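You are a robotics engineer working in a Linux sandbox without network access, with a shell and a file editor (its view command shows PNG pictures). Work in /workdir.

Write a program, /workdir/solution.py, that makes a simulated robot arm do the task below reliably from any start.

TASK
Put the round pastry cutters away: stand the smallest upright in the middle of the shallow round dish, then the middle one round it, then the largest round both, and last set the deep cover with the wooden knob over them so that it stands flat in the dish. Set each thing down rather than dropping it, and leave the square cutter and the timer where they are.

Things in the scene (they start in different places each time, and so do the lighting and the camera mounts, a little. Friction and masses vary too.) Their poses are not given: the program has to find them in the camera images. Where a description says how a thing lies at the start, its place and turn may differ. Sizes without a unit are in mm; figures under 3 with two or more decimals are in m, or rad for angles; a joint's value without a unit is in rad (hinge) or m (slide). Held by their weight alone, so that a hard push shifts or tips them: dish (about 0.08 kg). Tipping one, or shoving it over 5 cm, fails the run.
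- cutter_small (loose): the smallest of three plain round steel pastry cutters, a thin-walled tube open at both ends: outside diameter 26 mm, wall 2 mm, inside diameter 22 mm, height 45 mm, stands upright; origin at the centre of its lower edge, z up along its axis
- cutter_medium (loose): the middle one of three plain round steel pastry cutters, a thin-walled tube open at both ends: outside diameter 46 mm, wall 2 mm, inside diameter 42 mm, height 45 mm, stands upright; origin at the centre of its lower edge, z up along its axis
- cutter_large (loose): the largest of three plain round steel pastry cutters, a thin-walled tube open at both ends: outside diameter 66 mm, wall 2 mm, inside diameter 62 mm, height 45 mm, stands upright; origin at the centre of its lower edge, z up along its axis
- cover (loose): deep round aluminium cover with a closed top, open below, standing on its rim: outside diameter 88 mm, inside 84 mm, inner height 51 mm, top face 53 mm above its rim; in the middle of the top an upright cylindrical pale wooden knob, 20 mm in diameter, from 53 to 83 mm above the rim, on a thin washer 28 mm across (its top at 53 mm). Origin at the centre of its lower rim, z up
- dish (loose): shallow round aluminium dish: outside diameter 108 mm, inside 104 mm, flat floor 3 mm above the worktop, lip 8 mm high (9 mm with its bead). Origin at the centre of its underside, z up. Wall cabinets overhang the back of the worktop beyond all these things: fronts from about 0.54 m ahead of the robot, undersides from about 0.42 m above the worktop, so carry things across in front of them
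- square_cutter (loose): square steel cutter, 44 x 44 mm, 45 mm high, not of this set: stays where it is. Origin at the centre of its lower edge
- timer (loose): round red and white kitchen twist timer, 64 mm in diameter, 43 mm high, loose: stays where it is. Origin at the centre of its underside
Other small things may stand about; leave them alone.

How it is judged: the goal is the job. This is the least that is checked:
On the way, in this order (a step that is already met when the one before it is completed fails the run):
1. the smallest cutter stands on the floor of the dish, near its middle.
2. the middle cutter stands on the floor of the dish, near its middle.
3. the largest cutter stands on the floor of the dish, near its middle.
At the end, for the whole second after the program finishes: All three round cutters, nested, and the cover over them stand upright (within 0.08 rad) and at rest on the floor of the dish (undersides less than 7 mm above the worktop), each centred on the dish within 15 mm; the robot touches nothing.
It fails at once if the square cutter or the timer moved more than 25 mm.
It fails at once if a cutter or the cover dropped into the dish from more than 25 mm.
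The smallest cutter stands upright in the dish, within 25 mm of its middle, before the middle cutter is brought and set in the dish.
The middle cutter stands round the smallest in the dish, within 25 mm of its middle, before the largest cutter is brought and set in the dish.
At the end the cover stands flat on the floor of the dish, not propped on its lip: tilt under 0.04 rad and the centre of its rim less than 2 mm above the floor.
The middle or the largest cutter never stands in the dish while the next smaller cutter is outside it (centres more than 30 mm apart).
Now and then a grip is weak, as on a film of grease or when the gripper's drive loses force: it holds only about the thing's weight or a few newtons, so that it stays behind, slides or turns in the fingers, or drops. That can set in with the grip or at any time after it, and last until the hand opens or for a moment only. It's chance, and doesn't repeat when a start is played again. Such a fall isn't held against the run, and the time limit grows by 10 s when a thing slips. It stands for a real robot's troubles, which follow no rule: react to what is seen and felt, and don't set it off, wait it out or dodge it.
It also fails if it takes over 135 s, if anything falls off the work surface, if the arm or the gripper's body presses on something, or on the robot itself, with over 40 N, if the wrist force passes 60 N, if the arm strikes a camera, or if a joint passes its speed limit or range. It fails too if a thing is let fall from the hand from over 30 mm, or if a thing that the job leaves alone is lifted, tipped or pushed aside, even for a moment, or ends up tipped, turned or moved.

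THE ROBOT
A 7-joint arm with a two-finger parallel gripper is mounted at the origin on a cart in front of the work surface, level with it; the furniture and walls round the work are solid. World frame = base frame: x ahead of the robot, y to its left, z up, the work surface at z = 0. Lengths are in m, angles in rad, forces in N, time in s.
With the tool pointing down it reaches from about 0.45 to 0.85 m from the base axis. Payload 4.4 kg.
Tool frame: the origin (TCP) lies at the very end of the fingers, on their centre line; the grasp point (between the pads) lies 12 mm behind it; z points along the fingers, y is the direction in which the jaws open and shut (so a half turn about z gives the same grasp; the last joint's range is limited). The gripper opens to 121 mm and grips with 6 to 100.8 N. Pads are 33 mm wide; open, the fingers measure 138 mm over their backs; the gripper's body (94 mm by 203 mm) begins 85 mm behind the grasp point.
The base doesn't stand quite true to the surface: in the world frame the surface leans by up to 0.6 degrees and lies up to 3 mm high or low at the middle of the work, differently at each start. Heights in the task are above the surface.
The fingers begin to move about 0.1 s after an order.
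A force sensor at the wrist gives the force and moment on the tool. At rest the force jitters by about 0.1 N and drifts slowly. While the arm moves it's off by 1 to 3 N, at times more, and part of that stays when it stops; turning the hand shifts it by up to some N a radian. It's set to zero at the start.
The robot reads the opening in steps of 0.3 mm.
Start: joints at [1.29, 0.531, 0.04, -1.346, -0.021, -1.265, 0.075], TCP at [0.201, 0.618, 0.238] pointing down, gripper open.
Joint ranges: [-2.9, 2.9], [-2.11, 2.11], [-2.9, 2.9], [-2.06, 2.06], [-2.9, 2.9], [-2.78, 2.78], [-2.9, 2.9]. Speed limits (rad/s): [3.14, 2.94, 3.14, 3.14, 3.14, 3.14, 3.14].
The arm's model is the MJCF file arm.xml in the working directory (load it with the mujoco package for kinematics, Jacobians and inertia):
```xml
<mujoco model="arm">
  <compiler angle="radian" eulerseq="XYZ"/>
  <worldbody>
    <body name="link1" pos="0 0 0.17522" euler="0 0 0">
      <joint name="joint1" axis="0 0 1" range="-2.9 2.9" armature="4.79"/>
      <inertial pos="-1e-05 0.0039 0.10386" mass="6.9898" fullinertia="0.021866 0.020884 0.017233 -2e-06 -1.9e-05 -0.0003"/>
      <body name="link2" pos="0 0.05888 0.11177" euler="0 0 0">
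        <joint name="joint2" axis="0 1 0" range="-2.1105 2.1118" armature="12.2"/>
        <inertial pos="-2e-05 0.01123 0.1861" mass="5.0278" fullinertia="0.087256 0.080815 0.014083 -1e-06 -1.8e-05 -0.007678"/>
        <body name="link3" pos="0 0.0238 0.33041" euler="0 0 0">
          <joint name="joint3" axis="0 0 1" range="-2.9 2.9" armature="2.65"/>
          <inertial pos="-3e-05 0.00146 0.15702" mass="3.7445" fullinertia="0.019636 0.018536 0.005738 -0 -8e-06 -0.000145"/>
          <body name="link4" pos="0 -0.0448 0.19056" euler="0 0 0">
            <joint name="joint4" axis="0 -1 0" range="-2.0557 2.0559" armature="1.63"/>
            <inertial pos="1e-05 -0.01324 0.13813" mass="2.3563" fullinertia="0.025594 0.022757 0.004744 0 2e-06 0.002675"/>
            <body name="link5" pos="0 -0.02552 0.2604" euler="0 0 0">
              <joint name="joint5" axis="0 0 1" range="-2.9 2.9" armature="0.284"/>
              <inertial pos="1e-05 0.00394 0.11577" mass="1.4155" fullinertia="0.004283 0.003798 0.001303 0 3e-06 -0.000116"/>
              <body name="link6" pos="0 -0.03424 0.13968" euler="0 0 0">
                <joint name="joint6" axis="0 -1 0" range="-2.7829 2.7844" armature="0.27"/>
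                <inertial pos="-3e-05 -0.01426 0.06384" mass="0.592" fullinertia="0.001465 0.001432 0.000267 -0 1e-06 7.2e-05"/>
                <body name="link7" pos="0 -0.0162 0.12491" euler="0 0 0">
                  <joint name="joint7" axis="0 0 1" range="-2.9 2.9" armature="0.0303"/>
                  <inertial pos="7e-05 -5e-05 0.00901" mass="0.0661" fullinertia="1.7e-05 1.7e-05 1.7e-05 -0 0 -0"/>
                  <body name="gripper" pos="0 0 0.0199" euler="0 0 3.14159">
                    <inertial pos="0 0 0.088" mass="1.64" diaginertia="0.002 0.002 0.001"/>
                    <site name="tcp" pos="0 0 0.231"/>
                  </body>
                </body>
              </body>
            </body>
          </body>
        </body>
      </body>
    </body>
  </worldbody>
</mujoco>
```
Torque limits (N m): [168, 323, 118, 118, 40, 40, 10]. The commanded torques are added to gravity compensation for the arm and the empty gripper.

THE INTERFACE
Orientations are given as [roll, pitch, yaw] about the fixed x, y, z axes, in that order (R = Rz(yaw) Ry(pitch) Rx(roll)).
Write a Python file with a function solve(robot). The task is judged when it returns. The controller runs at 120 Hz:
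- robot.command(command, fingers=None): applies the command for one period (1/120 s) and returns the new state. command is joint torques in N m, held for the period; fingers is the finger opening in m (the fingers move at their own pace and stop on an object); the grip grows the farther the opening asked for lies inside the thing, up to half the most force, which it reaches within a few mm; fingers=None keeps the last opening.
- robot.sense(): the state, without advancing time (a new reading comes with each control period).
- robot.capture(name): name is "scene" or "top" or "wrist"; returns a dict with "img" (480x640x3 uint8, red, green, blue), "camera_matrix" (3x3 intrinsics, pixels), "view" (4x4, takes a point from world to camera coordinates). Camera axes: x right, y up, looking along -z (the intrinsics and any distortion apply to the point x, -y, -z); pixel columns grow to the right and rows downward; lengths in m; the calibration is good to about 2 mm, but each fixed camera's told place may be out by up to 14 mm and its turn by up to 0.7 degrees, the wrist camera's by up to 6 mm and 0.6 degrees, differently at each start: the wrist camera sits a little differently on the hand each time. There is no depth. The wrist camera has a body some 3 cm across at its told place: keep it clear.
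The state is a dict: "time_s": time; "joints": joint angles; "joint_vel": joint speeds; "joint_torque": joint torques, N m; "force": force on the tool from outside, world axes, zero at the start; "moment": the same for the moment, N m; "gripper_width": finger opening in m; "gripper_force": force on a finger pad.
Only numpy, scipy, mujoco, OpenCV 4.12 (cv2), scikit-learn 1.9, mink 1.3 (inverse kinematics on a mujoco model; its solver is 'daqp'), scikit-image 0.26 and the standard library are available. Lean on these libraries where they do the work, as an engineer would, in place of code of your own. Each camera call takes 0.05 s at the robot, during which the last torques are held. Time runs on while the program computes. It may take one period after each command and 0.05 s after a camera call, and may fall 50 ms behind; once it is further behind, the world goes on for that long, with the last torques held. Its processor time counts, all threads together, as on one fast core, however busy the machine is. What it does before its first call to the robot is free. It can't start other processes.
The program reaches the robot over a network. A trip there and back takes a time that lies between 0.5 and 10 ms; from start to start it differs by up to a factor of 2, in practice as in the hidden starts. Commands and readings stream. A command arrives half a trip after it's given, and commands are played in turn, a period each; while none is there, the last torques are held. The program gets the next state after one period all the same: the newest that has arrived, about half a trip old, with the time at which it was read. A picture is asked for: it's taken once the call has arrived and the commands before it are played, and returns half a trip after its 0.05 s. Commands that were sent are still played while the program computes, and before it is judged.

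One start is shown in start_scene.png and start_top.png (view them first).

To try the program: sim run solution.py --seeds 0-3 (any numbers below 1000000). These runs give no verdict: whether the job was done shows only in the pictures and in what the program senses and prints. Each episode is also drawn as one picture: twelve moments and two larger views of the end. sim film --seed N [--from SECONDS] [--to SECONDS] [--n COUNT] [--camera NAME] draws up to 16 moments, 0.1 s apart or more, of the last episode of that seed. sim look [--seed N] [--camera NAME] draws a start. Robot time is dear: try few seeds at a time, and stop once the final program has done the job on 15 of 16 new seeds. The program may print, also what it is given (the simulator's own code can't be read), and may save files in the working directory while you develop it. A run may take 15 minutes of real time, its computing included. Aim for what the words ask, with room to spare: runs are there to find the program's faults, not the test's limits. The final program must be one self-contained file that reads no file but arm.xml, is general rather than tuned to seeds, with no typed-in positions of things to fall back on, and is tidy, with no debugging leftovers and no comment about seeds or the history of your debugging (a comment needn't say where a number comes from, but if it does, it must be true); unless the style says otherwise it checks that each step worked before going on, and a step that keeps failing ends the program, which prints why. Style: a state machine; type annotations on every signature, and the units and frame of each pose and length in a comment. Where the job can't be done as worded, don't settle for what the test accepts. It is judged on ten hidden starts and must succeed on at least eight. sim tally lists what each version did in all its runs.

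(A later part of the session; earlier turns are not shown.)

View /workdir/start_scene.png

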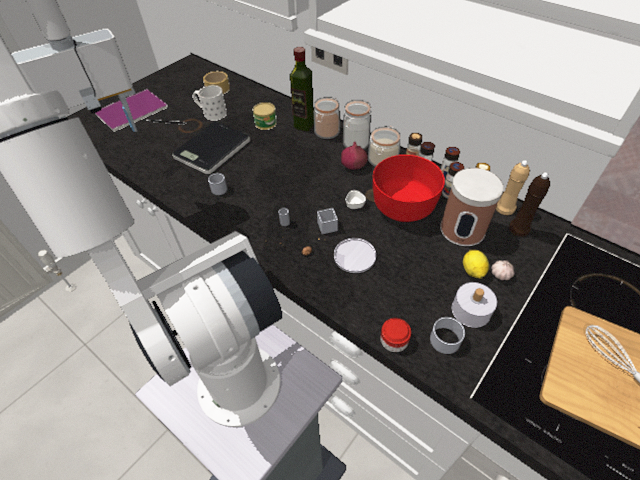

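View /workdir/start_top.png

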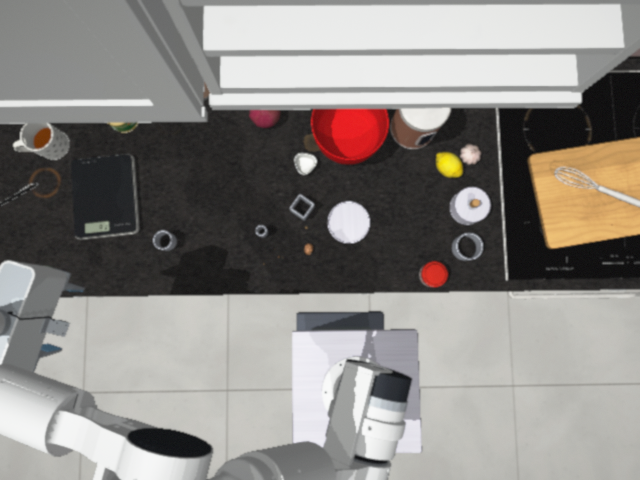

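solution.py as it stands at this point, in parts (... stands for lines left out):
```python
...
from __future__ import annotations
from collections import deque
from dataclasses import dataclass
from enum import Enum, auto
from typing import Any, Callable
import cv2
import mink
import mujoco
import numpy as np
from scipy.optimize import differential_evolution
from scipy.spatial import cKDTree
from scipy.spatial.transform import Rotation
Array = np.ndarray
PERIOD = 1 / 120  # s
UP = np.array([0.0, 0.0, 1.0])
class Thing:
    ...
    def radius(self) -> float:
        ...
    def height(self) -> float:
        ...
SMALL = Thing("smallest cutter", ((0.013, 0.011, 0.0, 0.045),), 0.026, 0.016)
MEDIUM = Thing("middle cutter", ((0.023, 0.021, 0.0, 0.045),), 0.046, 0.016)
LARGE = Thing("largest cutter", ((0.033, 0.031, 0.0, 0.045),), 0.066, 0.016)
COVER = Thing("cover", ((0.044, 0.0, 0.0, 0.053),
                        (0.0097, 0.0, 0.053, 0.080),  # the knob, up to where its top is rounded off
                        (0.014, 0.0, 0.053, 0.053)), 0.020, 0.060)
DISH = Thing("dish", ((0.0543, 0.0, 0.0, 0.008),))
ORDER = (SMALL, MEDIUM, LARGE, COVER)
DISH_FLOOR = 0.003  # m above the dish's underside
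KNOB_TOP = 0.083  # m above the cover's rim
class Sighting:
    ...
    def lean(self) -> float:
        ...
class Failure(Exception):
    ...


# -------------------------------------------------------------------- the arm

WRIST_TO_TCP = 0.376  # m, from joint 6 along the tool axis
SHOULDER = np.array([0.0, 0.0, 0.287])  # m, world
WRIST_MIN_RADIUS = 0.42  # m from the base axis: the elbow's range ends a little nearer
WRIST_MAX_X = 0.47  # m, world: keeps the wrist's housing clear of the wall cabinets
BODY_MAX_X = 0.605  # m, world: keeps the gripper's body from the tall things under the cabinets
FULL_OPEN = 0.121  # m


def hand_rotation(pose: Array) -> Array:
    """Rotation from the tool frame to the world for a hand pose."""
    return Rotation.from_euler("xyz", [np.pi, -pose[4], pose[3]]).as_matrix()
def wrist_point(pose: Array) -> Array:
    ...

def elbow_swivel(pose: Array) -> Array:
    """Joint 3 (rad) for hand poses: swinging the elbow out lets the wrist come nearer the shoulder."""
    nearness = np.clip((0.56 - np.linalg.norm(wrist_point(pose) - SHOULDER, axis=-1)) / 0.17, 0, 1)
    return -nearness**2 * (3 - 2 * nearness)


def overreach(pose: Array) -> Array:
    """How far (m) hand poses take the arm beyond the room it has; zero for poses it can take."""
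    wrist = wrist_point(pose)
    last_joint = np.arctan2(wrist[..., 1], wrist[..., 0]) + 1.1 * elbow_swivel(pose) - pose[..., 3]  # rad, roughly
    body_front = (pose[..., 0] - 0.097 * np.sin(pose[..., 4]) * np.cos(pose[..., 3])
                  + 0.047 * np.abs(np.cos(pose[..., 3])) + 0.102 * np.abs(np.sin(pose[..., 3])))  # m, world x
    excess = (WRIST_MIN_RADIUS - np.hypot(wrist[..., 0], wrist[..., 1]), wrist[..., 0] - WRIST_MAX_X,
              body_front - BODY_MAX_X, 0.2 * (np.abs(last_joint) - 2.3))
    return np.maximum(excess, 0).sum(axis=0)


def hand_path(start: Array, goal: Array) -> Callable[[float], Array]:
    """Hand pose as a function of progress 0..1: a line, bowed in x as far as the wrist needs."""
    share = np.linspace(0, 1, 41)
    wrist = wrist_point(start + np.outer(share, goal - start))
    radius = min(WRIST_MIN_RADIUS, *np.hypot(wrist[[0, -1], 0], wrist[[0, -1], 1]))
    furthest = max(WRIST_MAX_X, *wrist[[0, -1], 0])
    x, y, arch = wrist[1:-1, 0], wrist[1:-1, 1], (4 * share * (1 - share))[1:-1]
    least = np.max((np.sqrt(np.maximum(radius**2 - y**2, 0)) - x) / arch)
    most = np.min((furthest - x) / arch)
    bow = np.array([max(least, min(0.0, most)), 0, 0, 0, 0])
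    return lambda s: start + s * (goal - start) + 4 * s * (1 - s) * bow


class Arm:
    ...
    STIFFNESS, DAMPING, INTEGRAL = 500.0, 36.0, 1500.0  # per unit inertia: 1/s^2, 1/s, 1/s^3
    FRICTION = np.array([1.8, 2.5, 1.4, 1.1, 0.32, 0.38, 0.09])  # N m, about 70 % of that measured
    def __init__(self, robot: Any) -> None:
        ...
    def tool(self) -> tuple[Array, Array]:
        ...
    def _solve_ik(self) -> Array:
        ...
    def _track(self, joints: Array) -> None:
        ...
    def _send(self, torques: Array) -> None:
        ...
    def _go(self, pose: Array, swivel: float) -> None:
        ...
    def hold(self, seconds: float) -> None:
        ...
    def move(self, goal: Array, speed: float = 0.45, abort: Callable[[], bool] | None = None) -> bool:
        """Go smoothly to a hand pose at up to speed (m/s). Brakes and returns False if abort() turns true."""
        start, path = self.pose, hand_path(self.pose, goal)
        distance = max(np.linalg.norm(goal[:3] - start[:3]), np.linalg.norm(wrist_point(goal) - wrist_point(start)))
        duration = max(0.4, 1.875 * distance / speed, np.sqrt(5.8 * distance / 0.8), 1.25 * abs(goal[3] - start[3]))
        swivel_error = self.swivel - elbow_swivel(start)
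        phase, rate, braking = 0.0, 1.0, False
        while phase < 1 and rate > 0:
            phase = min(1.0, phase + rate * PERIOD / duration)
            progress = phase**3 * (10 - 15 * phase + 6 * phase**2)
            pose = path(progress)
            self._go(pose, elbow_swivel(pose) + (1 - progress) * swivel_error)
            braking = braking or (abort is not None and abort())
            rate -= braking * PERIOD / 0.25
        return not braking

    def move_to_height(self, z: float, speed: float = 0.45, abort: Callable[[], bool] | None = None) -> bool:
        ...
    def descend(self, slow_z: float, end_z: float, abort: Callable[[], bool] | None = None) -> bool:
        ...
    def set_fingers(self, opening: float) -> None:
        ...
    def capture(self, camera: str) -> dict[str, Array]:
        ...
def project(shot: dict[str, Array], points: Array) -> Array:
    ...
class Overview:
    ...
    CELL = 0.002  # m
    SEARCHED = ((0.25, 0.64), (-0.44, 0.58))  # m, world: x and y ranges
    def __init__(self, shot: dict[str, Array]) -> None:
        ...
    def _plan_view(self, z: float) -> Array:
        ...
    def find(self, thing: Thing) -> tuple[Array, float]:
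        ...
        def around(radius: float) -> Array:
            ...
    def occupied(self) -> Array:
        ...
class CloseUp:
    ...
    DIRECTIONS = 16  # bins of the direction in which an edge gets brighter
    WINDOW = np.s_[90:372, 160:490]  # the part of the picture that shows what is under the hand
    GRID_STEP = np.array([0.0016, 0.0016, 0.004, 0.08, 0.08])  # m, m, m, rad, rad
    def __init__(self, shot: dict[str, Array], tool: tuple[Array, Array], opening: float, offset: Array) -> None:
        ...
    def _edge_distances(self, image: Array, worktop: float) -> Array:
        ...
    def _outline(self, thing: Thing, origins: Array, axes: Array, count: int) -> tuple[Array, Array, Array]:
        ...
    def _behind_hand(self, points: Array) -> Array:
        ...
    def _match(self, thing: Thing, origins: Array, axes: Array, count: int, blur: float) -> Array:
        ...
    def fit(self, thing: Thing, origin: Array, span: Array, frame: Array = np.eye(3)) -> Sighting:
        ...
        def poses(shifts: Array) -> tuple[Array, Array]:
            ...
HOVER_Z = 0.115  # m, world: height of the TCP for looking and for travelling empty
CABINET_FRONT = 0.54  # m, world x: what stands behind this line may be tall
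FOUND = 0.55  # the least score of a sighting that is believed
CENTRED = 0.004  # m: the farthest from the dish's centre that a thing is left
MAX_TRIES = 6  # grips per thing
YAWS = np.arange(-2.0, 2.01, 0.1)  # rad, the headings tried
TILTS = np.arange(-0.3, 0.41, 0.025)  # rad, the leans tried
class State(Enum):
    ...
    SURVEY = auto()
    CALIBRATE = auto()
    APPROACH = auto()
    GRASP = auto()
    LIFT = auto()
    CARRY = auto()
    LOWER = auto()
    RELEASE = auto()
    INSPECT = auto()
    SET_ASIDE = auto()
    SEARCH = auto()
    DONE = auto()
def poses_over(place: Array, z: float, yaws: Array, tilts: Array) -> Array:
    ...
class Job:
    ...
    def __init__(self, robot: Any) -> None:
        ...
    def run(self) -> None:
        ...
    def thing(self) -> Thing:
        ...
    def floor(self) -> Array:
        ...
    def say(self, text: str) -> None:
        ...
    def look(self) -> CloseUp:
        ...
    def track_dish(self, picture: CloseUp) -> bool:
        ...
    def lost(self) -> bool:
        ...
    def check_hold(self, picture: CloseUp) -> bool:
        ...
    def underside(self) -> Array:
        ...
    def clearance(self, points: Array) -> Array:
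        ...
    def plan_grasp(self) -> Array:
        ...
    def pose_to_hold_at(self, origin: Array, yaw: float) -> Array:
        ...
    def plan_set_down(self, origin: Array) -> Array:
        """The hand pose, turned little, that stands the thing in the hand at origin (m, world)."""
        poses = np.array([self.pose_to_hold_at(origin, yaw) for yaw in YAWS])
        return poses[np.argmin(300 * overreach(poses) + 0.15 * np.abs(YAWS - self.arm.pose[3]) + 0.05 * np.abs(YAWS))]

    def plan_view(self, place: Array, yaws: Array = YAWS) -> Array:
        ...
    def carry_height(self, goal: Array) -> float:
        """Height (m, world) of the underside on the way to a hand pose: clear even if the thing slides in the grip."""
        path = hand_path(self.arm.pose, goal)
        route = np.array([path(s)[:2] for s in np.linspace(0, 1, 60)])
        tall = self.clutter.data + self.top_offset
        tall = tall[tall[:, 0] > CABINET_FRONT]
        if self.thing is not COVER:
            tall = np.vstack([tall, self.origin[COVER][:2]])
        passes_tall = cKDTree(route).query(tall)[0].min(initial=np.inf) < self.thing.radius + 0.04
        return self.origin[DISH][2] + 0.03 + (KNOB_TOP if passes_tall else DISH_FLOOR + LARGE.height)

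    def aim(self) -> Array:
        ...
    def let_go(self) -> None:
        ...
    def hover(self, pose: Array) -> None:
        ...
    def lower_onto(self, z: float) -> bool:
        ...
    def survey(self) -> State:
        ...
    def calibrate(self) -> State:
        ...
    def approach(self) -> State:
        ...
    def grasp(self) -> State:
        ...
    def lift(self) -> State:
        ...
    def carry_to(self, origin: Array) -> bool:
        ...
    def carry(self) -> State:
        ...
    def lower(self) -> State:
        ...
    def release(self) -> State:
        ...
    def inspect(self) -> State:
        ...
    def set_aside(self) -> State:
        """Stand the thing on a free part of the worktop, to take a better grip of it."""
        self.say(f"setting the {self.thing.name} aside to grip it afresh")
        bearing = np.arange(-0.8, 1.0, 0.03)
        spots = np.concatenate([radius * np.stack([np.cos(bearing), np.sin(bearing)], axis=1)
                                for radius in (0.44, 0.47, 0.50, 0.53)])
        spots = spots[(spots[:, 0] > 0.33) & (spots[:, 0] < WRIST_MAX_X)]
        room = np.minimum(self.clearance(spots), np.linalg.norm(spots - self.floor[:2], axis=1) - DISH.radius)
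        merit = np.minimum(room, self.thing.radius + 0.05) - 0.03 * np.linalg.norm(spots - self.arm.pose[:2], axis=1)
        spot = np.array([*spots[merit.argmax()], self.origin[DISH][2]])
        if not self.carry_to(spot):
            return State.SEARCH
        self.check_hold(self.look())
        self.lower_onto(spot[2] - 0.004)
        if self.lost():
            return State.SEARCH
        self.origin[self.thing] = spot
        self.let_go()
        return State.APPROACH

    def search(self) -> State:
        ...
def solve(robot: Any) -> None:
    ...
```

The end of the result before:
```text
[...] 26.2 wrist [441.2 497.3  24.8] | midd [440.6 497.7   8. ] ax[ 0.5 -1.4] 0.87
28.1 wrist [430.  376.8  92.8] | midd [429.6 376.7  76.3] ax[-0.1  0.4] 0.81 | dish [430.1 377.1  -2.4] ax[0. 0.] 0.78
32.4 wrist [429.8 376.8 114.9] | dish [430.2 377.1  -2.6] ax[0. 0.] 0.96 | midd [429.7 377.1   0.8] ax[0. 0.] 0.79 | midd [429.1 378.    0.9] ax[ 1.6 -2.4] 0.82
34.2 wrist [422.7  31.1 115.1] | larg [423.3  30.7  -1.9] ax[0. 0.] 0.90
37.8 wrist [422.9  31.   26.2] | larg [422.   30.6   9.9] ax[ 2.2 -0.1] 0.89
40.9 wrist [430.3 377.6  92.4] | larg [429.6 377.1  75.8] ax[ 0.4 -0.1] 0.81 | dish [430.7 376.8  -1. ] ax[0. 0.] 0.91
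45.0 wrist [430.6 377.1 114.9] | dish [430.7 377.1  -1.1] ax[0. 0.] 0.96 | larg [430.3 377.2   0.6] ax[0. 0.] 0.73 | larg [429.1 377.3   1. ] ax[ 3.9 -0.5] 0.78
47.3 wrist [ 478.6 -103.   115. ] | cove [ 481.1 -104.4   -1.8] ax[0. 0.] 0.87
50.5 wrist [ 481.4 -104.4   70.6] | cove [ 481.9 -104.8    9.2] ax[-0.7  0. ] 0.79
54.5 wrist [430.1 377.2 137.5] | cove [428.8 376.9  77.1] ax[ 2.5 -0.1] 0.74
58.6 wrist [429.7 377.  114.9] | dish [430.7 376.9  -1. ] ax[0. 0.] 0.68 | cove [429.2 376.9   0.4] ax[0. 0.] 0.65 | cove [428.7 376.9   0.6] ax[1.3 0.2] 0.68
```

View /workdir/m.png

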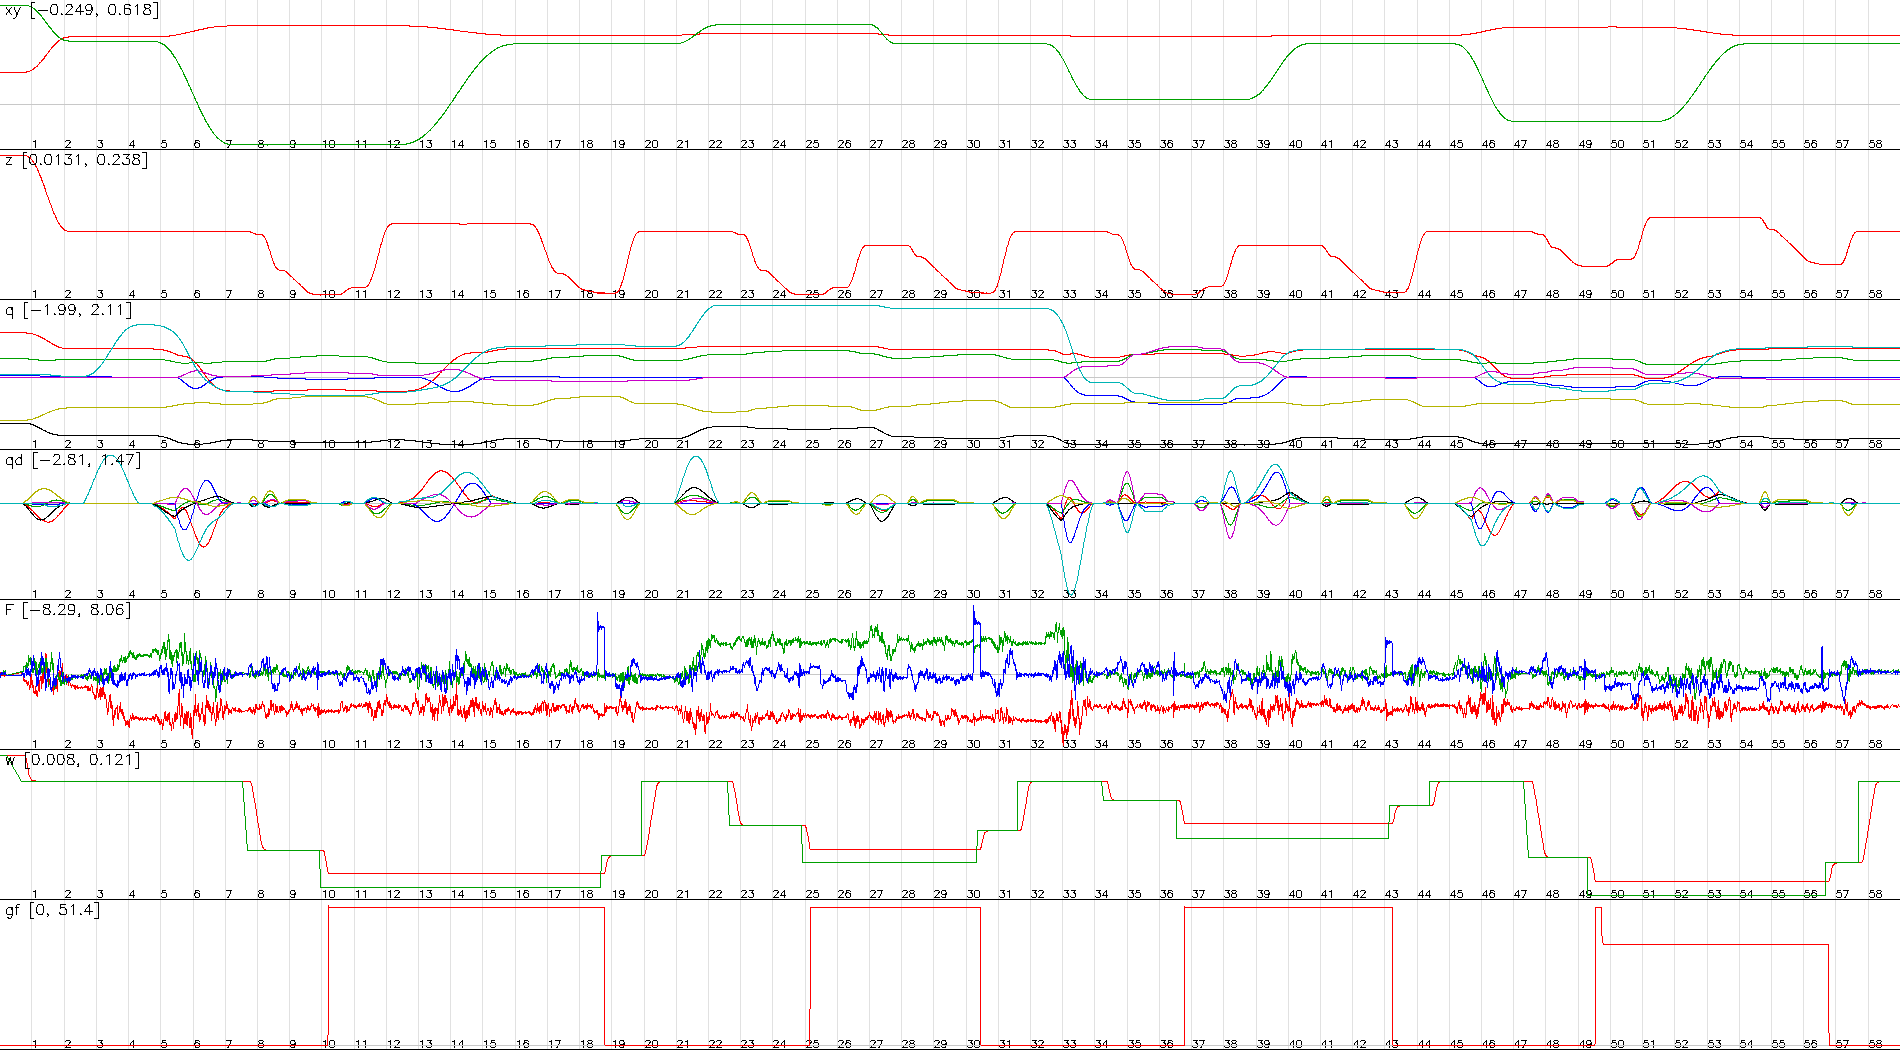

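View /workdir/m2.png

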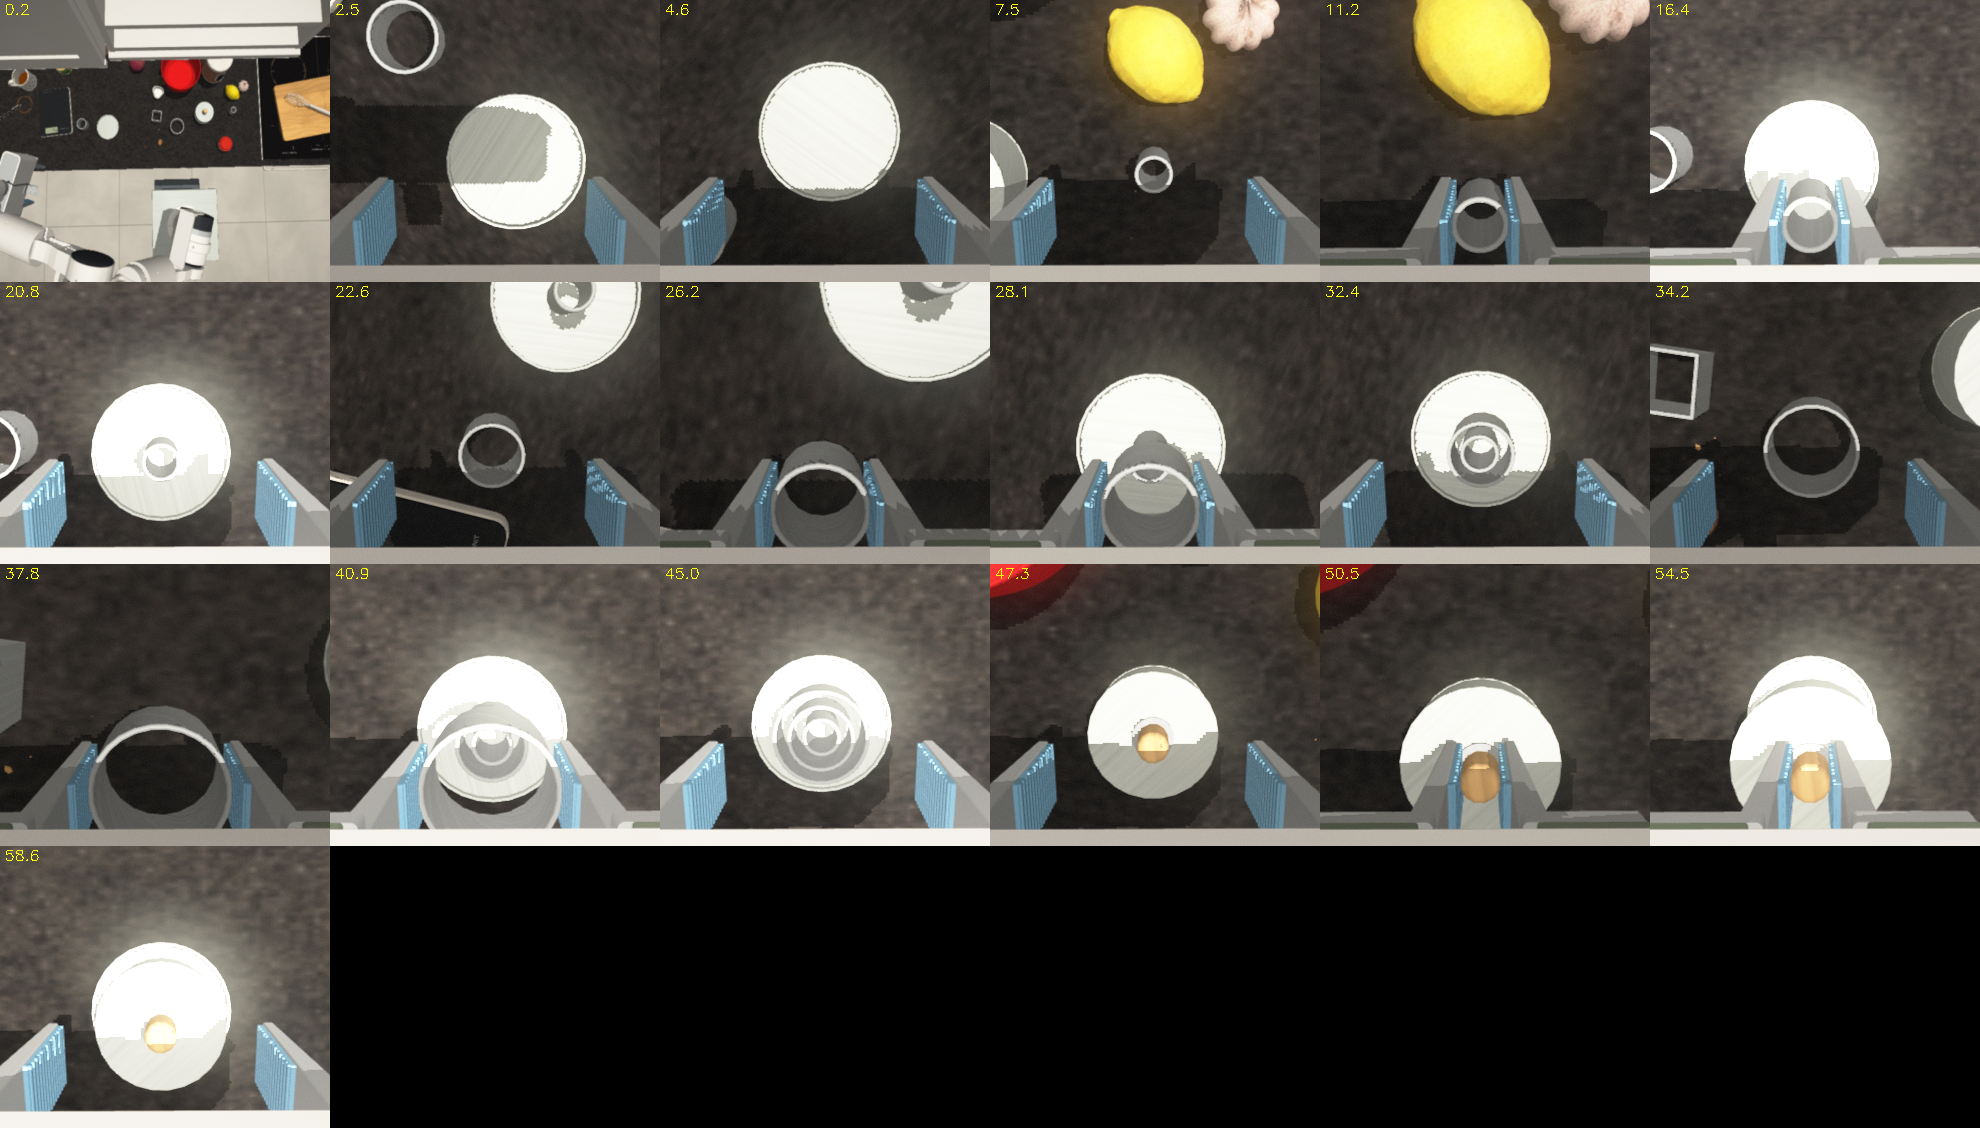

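```bash
cd /workdir; python - <<'E'
s=open('solution.py').read()
def rep(a,b):
    global s
    assert s.count(a)==1,a
    s=s.replace(a,b)
rep('''WRIST_MAX_X = 0.47  # m, world: keeps the wrist's housing clear of the wall cabinets
''','')
rep('''def overreach(''','''def last_joint(pose: Array) -> Array:
    """Joint 7 (rad) for hand poses, roughly."""
    wrist = wrist_point(pose)
    return np.arctan2(wrist[..., 1], wrist[..., 0]) + 1.1 * elbow_swivel(pose) - pose[..., 3]


def past_cabinet_limit(wrist: Array) -> Array:
    """How far (m) wrist points (m, world) lie ahead of the line that keeps the wrist's housing off the cabinets."""
    return wrist[..., 0] - (0.47 + 0.06 * np.minimum(wrist[..., 1], 0))  # on the right its motor swings forward


def overreach(''')
rep('''    last_joint = np.arctan2(wrist[..., 1], wrist[..., 0]) + 1.1 * elbow_swivel(pose) - pose[..., 3]  # rad, roughly
''','')
rep('''wrist[..., 0] - WRIST_MAX_X,
              body_front - BODY_MAX_X, 0.2 * (np.abs(last_joint) - 2.3))''','''past_cabinet_limit(wrist),
              body_front - BODY_MAX_X, 0.2 * (np.abs(last_joint(pose)) - 2.3))''')
a=s.index('def hand_path');b=s.index('class Arm')
s=s[:a]+'''def hand_path(start: Array, goal: Array) -> Callable[[Array], Array]:
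    """Hand poses as a function of progress 0..1: a line, bowed in x as far as the wrist needs."""
    share = np.linspace(0, 1, 41)
    wrist = wrist_point(start + np.outer(share, goal - start))
    radius = min(WRIST_MIN_RADIUS, *np.hypot(wrist[[0, -1], 0], wrist[[0, -1], 1]))
    ahead = past_cabinet_limit(wrist)
    x, y, arch = wrist[1:-1, 0], wrist[1:-1, 1], (4 * share * (1 - share))[1:-1]
    least = np.max((np.sqrt(np.maximum(radius**2 - y**2, 0)) - x) / arch)
    most = np.min((max(0.0, ahead[0], ahead[-1]) - ahead[1:-1]) / arch)
    bow = np.array([max(least, min(0.0, most)), 0, 0, 0, 0])
    return lambda s: start + np.multiply.outer(s, goal - start) + np.multiply.outer(4 * s * (1 - s), bow)


def ease(phase: Array) -> Array:
    """Minimum-jerk progress 0..1 at a share of a move's duration."""
    return phase**3 * (10 - 15 * phase + 6 * phase**2)


def move_duration(path: Callable[[Array], Array], speed: float) -> float:
    """Time (s) for a path with the hand at up to speed (m/s), gentle accelerations and the joints at half speed."""
    steps = 50
    poses = path(ease(np.linspace(0, 1, steps + 1)))
    strides = np.maximum(*(np.linalg.norm(np.diff(p, axis=0), axis=1) for p in (poses[:, :3], wrist_point(poses))))
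    turns = np.abs(np.diff([last_joint(poses), 1.4 * elbow_swivel(poses)]))
    return max(0.4, steps * strides.max() / speed, np.sqrt(5.8 * strides.sum() / 0.8), steps * turns.max() / 1.6)


'''+s[b:]
rep('''        distance = max(np.linalg.norm(goal[:3] - start[:3]), np.linalg.norm(wrist_point(goal) - wrist_point(start)))
        duration = max(0.4, 1.875 * distance / speed, np.sqrt(5.8 * distance / 0.8), 1.25 * abs(goal[3] - start[3]))
''','''        duration = move_duration(path, speed)
''')
rep('''            progress = phase**3 * (10 - 15 * phase + 6 * phase**2)
''','''            progress = ease(phase)
''')
rep('''        path = hand_path(self.arm.pose, goal)
        route = np.array([path(s)[:2] for s in np.linspace(0, 1, 60)])
''','''        route = hand_path(self.arm.pose, goal)(np.linspace(0, 1, 60))[:, :2]
''')
rep('''        return poses[np.argmin(300 * overreach(poses) + 0.15 * np.abs(YAWS - self.arm.pose[3]) + 0.05 * np.abs(YAWS))]''',
'''        cost = 300 * np.maximum(overreach(poses) - 0.007, 0) + 0.15 * np.abs(YAWS - self.arm.pose[3]) + 0.05 * np.abs(YAWS)
        return poses[cost.argmin()]''')
rep('(spots[:, 0] < WRIST_MAX_X)','(past_cabinet_limit(spots) < 0)')
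open('solution.py','w').write(s)
E
cat solution.py rec_tail.py > dev.py; sim run dev.py --seeds 2,3,105,115,130,133
```

```text
seed 2: ran (58.93 s, 0.81 s of it while the program computed)
  peaks (forces smoothed over 0.04 s; joint_speed as a share of its limit): {'wrist_N': 6.59, 'joint_speed': 0.51}
  printed:
      17.5 s  the smallest cutter stands 1.4 mm from the dish's middle, -8.1 mm above its floor, leaning 0.019 rad, 0.74
      29.1 s  the middle cutter stands 1.4 mm from the dish's middle, -2.7 mm above its floor, leaning 0.034 rad, 0.74
      40.4 s  the largest cutter stands 1.5 mm from the dish's middle, -1.4 mm above its floor, leaning 0.033 rad, 0.67
      57.0 s  the cover stands 1.1 mm from the dish's middle, 0.1 mm above its floor, leaning 0.010 rad, 0.84
      57.0 s  done
    data/r_179921760803.pkl
seed 3: ran (58.66 s, 0.64 s of it while the program computed)
  peaks (forces smoothed over 0.04 s; joint_speed as a share of its limit): {'wrist_N': 10.78, 'joint_speed': 0.51}
  printed:
      15.3 s  the smallest cutter stands 0.8 mm from the dish's middle, 0.3 mm above its floor, leaning 0.008 rad, 0.86
      32.1 s  the middle cutter stands 0.7 mm from the dish's middle, 1.3 mm above its floor, leaning 0.008 rad, 0.81
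      46.5 s  the largest cutter stands 0.8 mm from the dish's middle, 0.3 mm above its floor, leaning 0.004 rad, 0.79
      56.9 s  the cover stands 0.2 mm from the dish's middle, 0.2 mm above its floor, leaning 0.013 rad, 0.82
      56.9 s  done
    data/r_179921762571.pkl
seed 105: ran (58.35 s, 1.05 s of it while the program computed)
  peaks (forces smoothed over 0.04 s; joint_speed as a share of its limit): {'wrist_N': 5.45, 'joint_speed': 0.51}
  printed:
      16.8 s  the smallest cutter stands 0.2 mm from the dish's middle, -3.1 mm above its floor, leaning 0.010 rad, 0.88
      32.0 s  the middle cutter stands 0.3 mm from the dish's middle, -0.7 mm above its floor, leaning 0.029 rad, 0.82
      43.0 s  the largest cutter stands 0.7 mm from the dish's middle, -0.2 mm above its floor, leaning 0.031 rad, 0.76
      56.5 s  the cover stands 0.8 mm from the dish's middle, -1.0 mm above its floor, leaning 0.005 rad, 0.56
      56.5 s  done
    data/r_179921761478.pkl
seed 115: ran (64.26 s, 1.01 s of it while the program computed)
  peaks (forces smoothed over 0.04 s; joint_speed as a share of its limit): {'wrist_N': 7.9, 'joint_speed': 0.51}
  printed:
      23.1 s  the smallest cutter stands 1.6 mm from the dish's middle, -0.2 mm above its floor, leaning 0.003 rad, 0.91
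      38.8 s  the middle cutter stands 1.3 mm from the dish's middle, -1.0 mm above its floor, leaning 0.011 rad, 0.90
      50.7 s  the largest cutter stands 1.9 mm from the dish's middle, 2.9 mm above its floor, leaning 0.008 rad, 0.89
      62.5 s  the cover stands 2.9 mm from the dish's middle, -0.1 mm above its floor, leaning 0.007 rad, 0.87
      62.5 s  done
    data/r_179921762153.pkl
seed 130: ran (56.54 s, 0.77 s of it while the program computed)
  peaks (forces smoothed over 0.04 s; joint_speed as a share of its limit): {'wrist_N': 6.71, 'joint_speed': 0.55}
  printed:
      19.1 s  the smallest cutter stands 0.4 mm from the dish's middle, -3.7 mm above its floor, leaning 0.011 rad, 0.77
      30.5 s  the middle cutter stands 1.1 mm from the dish's middle, 2.9 mm above its floor, leaning 0.017 rad, 0.76
      43.8 s  the largest cutter stands 0.2 mm from the dish's middle, 1.5 mm above its floor, leaning 0.020 rad, 0.75
      54.9 s  the cover stands 0.9 mm from the dish's middle, 0.4 mm above its floor, leaning 0.013 rad, 0.82
      54.9 s  done
    data/r_179921775478.pkl
seed 133: ran (67.73 s, 0.67 s of it while the program computed)
  peaks (forces smoothed over 0.04 s; joint_speed as a share of its limit): {'wrist_N': 7.06, 'joint_speed': 0.51}
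  printed:
      15.1 s  the smallest cutter stands 0.3 mm from the dish's middle, -8.0 mm above its floor, leaning 0.018 rad, 0.74
      31.1 s  the middle cutter stands 0.7 mm from the dish's middle, -8.5 mm above its floor, leaning 0.045 rad, 0.72
      47.6 s  the largest cutter stands 0.5 mm from the dish's middle, -2.8 mm above its floor, leaning 0.074 rad, 0.67
      57.4 s  the largest cutter stands 0.1 mm from the dish's middle, -2.7 mm above its floor, leaning 0.083 rad, 0.70
      62.3 s  looking for the largest cutter
      66.0 s  stopped: the largest cutter doesn't stand anywhere on the worktop
    data/r_179921782072.pkl
seed 2 drawn, picture: /workdir/pics/film_10_2.png
seed 3 drawn, picture: /workdir/pics/film_10_3.png
seed 105 drawn, picture: /workdir/pics/film_10_105.png
seed 115 drawn, picture: /workdir/pics/film_10_115.png
seed 130 drawn, picture: /workdir/pics/film_10_130.png
seed 133 drawn, picture: /workdir/pics/film_10_133.png
6 run
```

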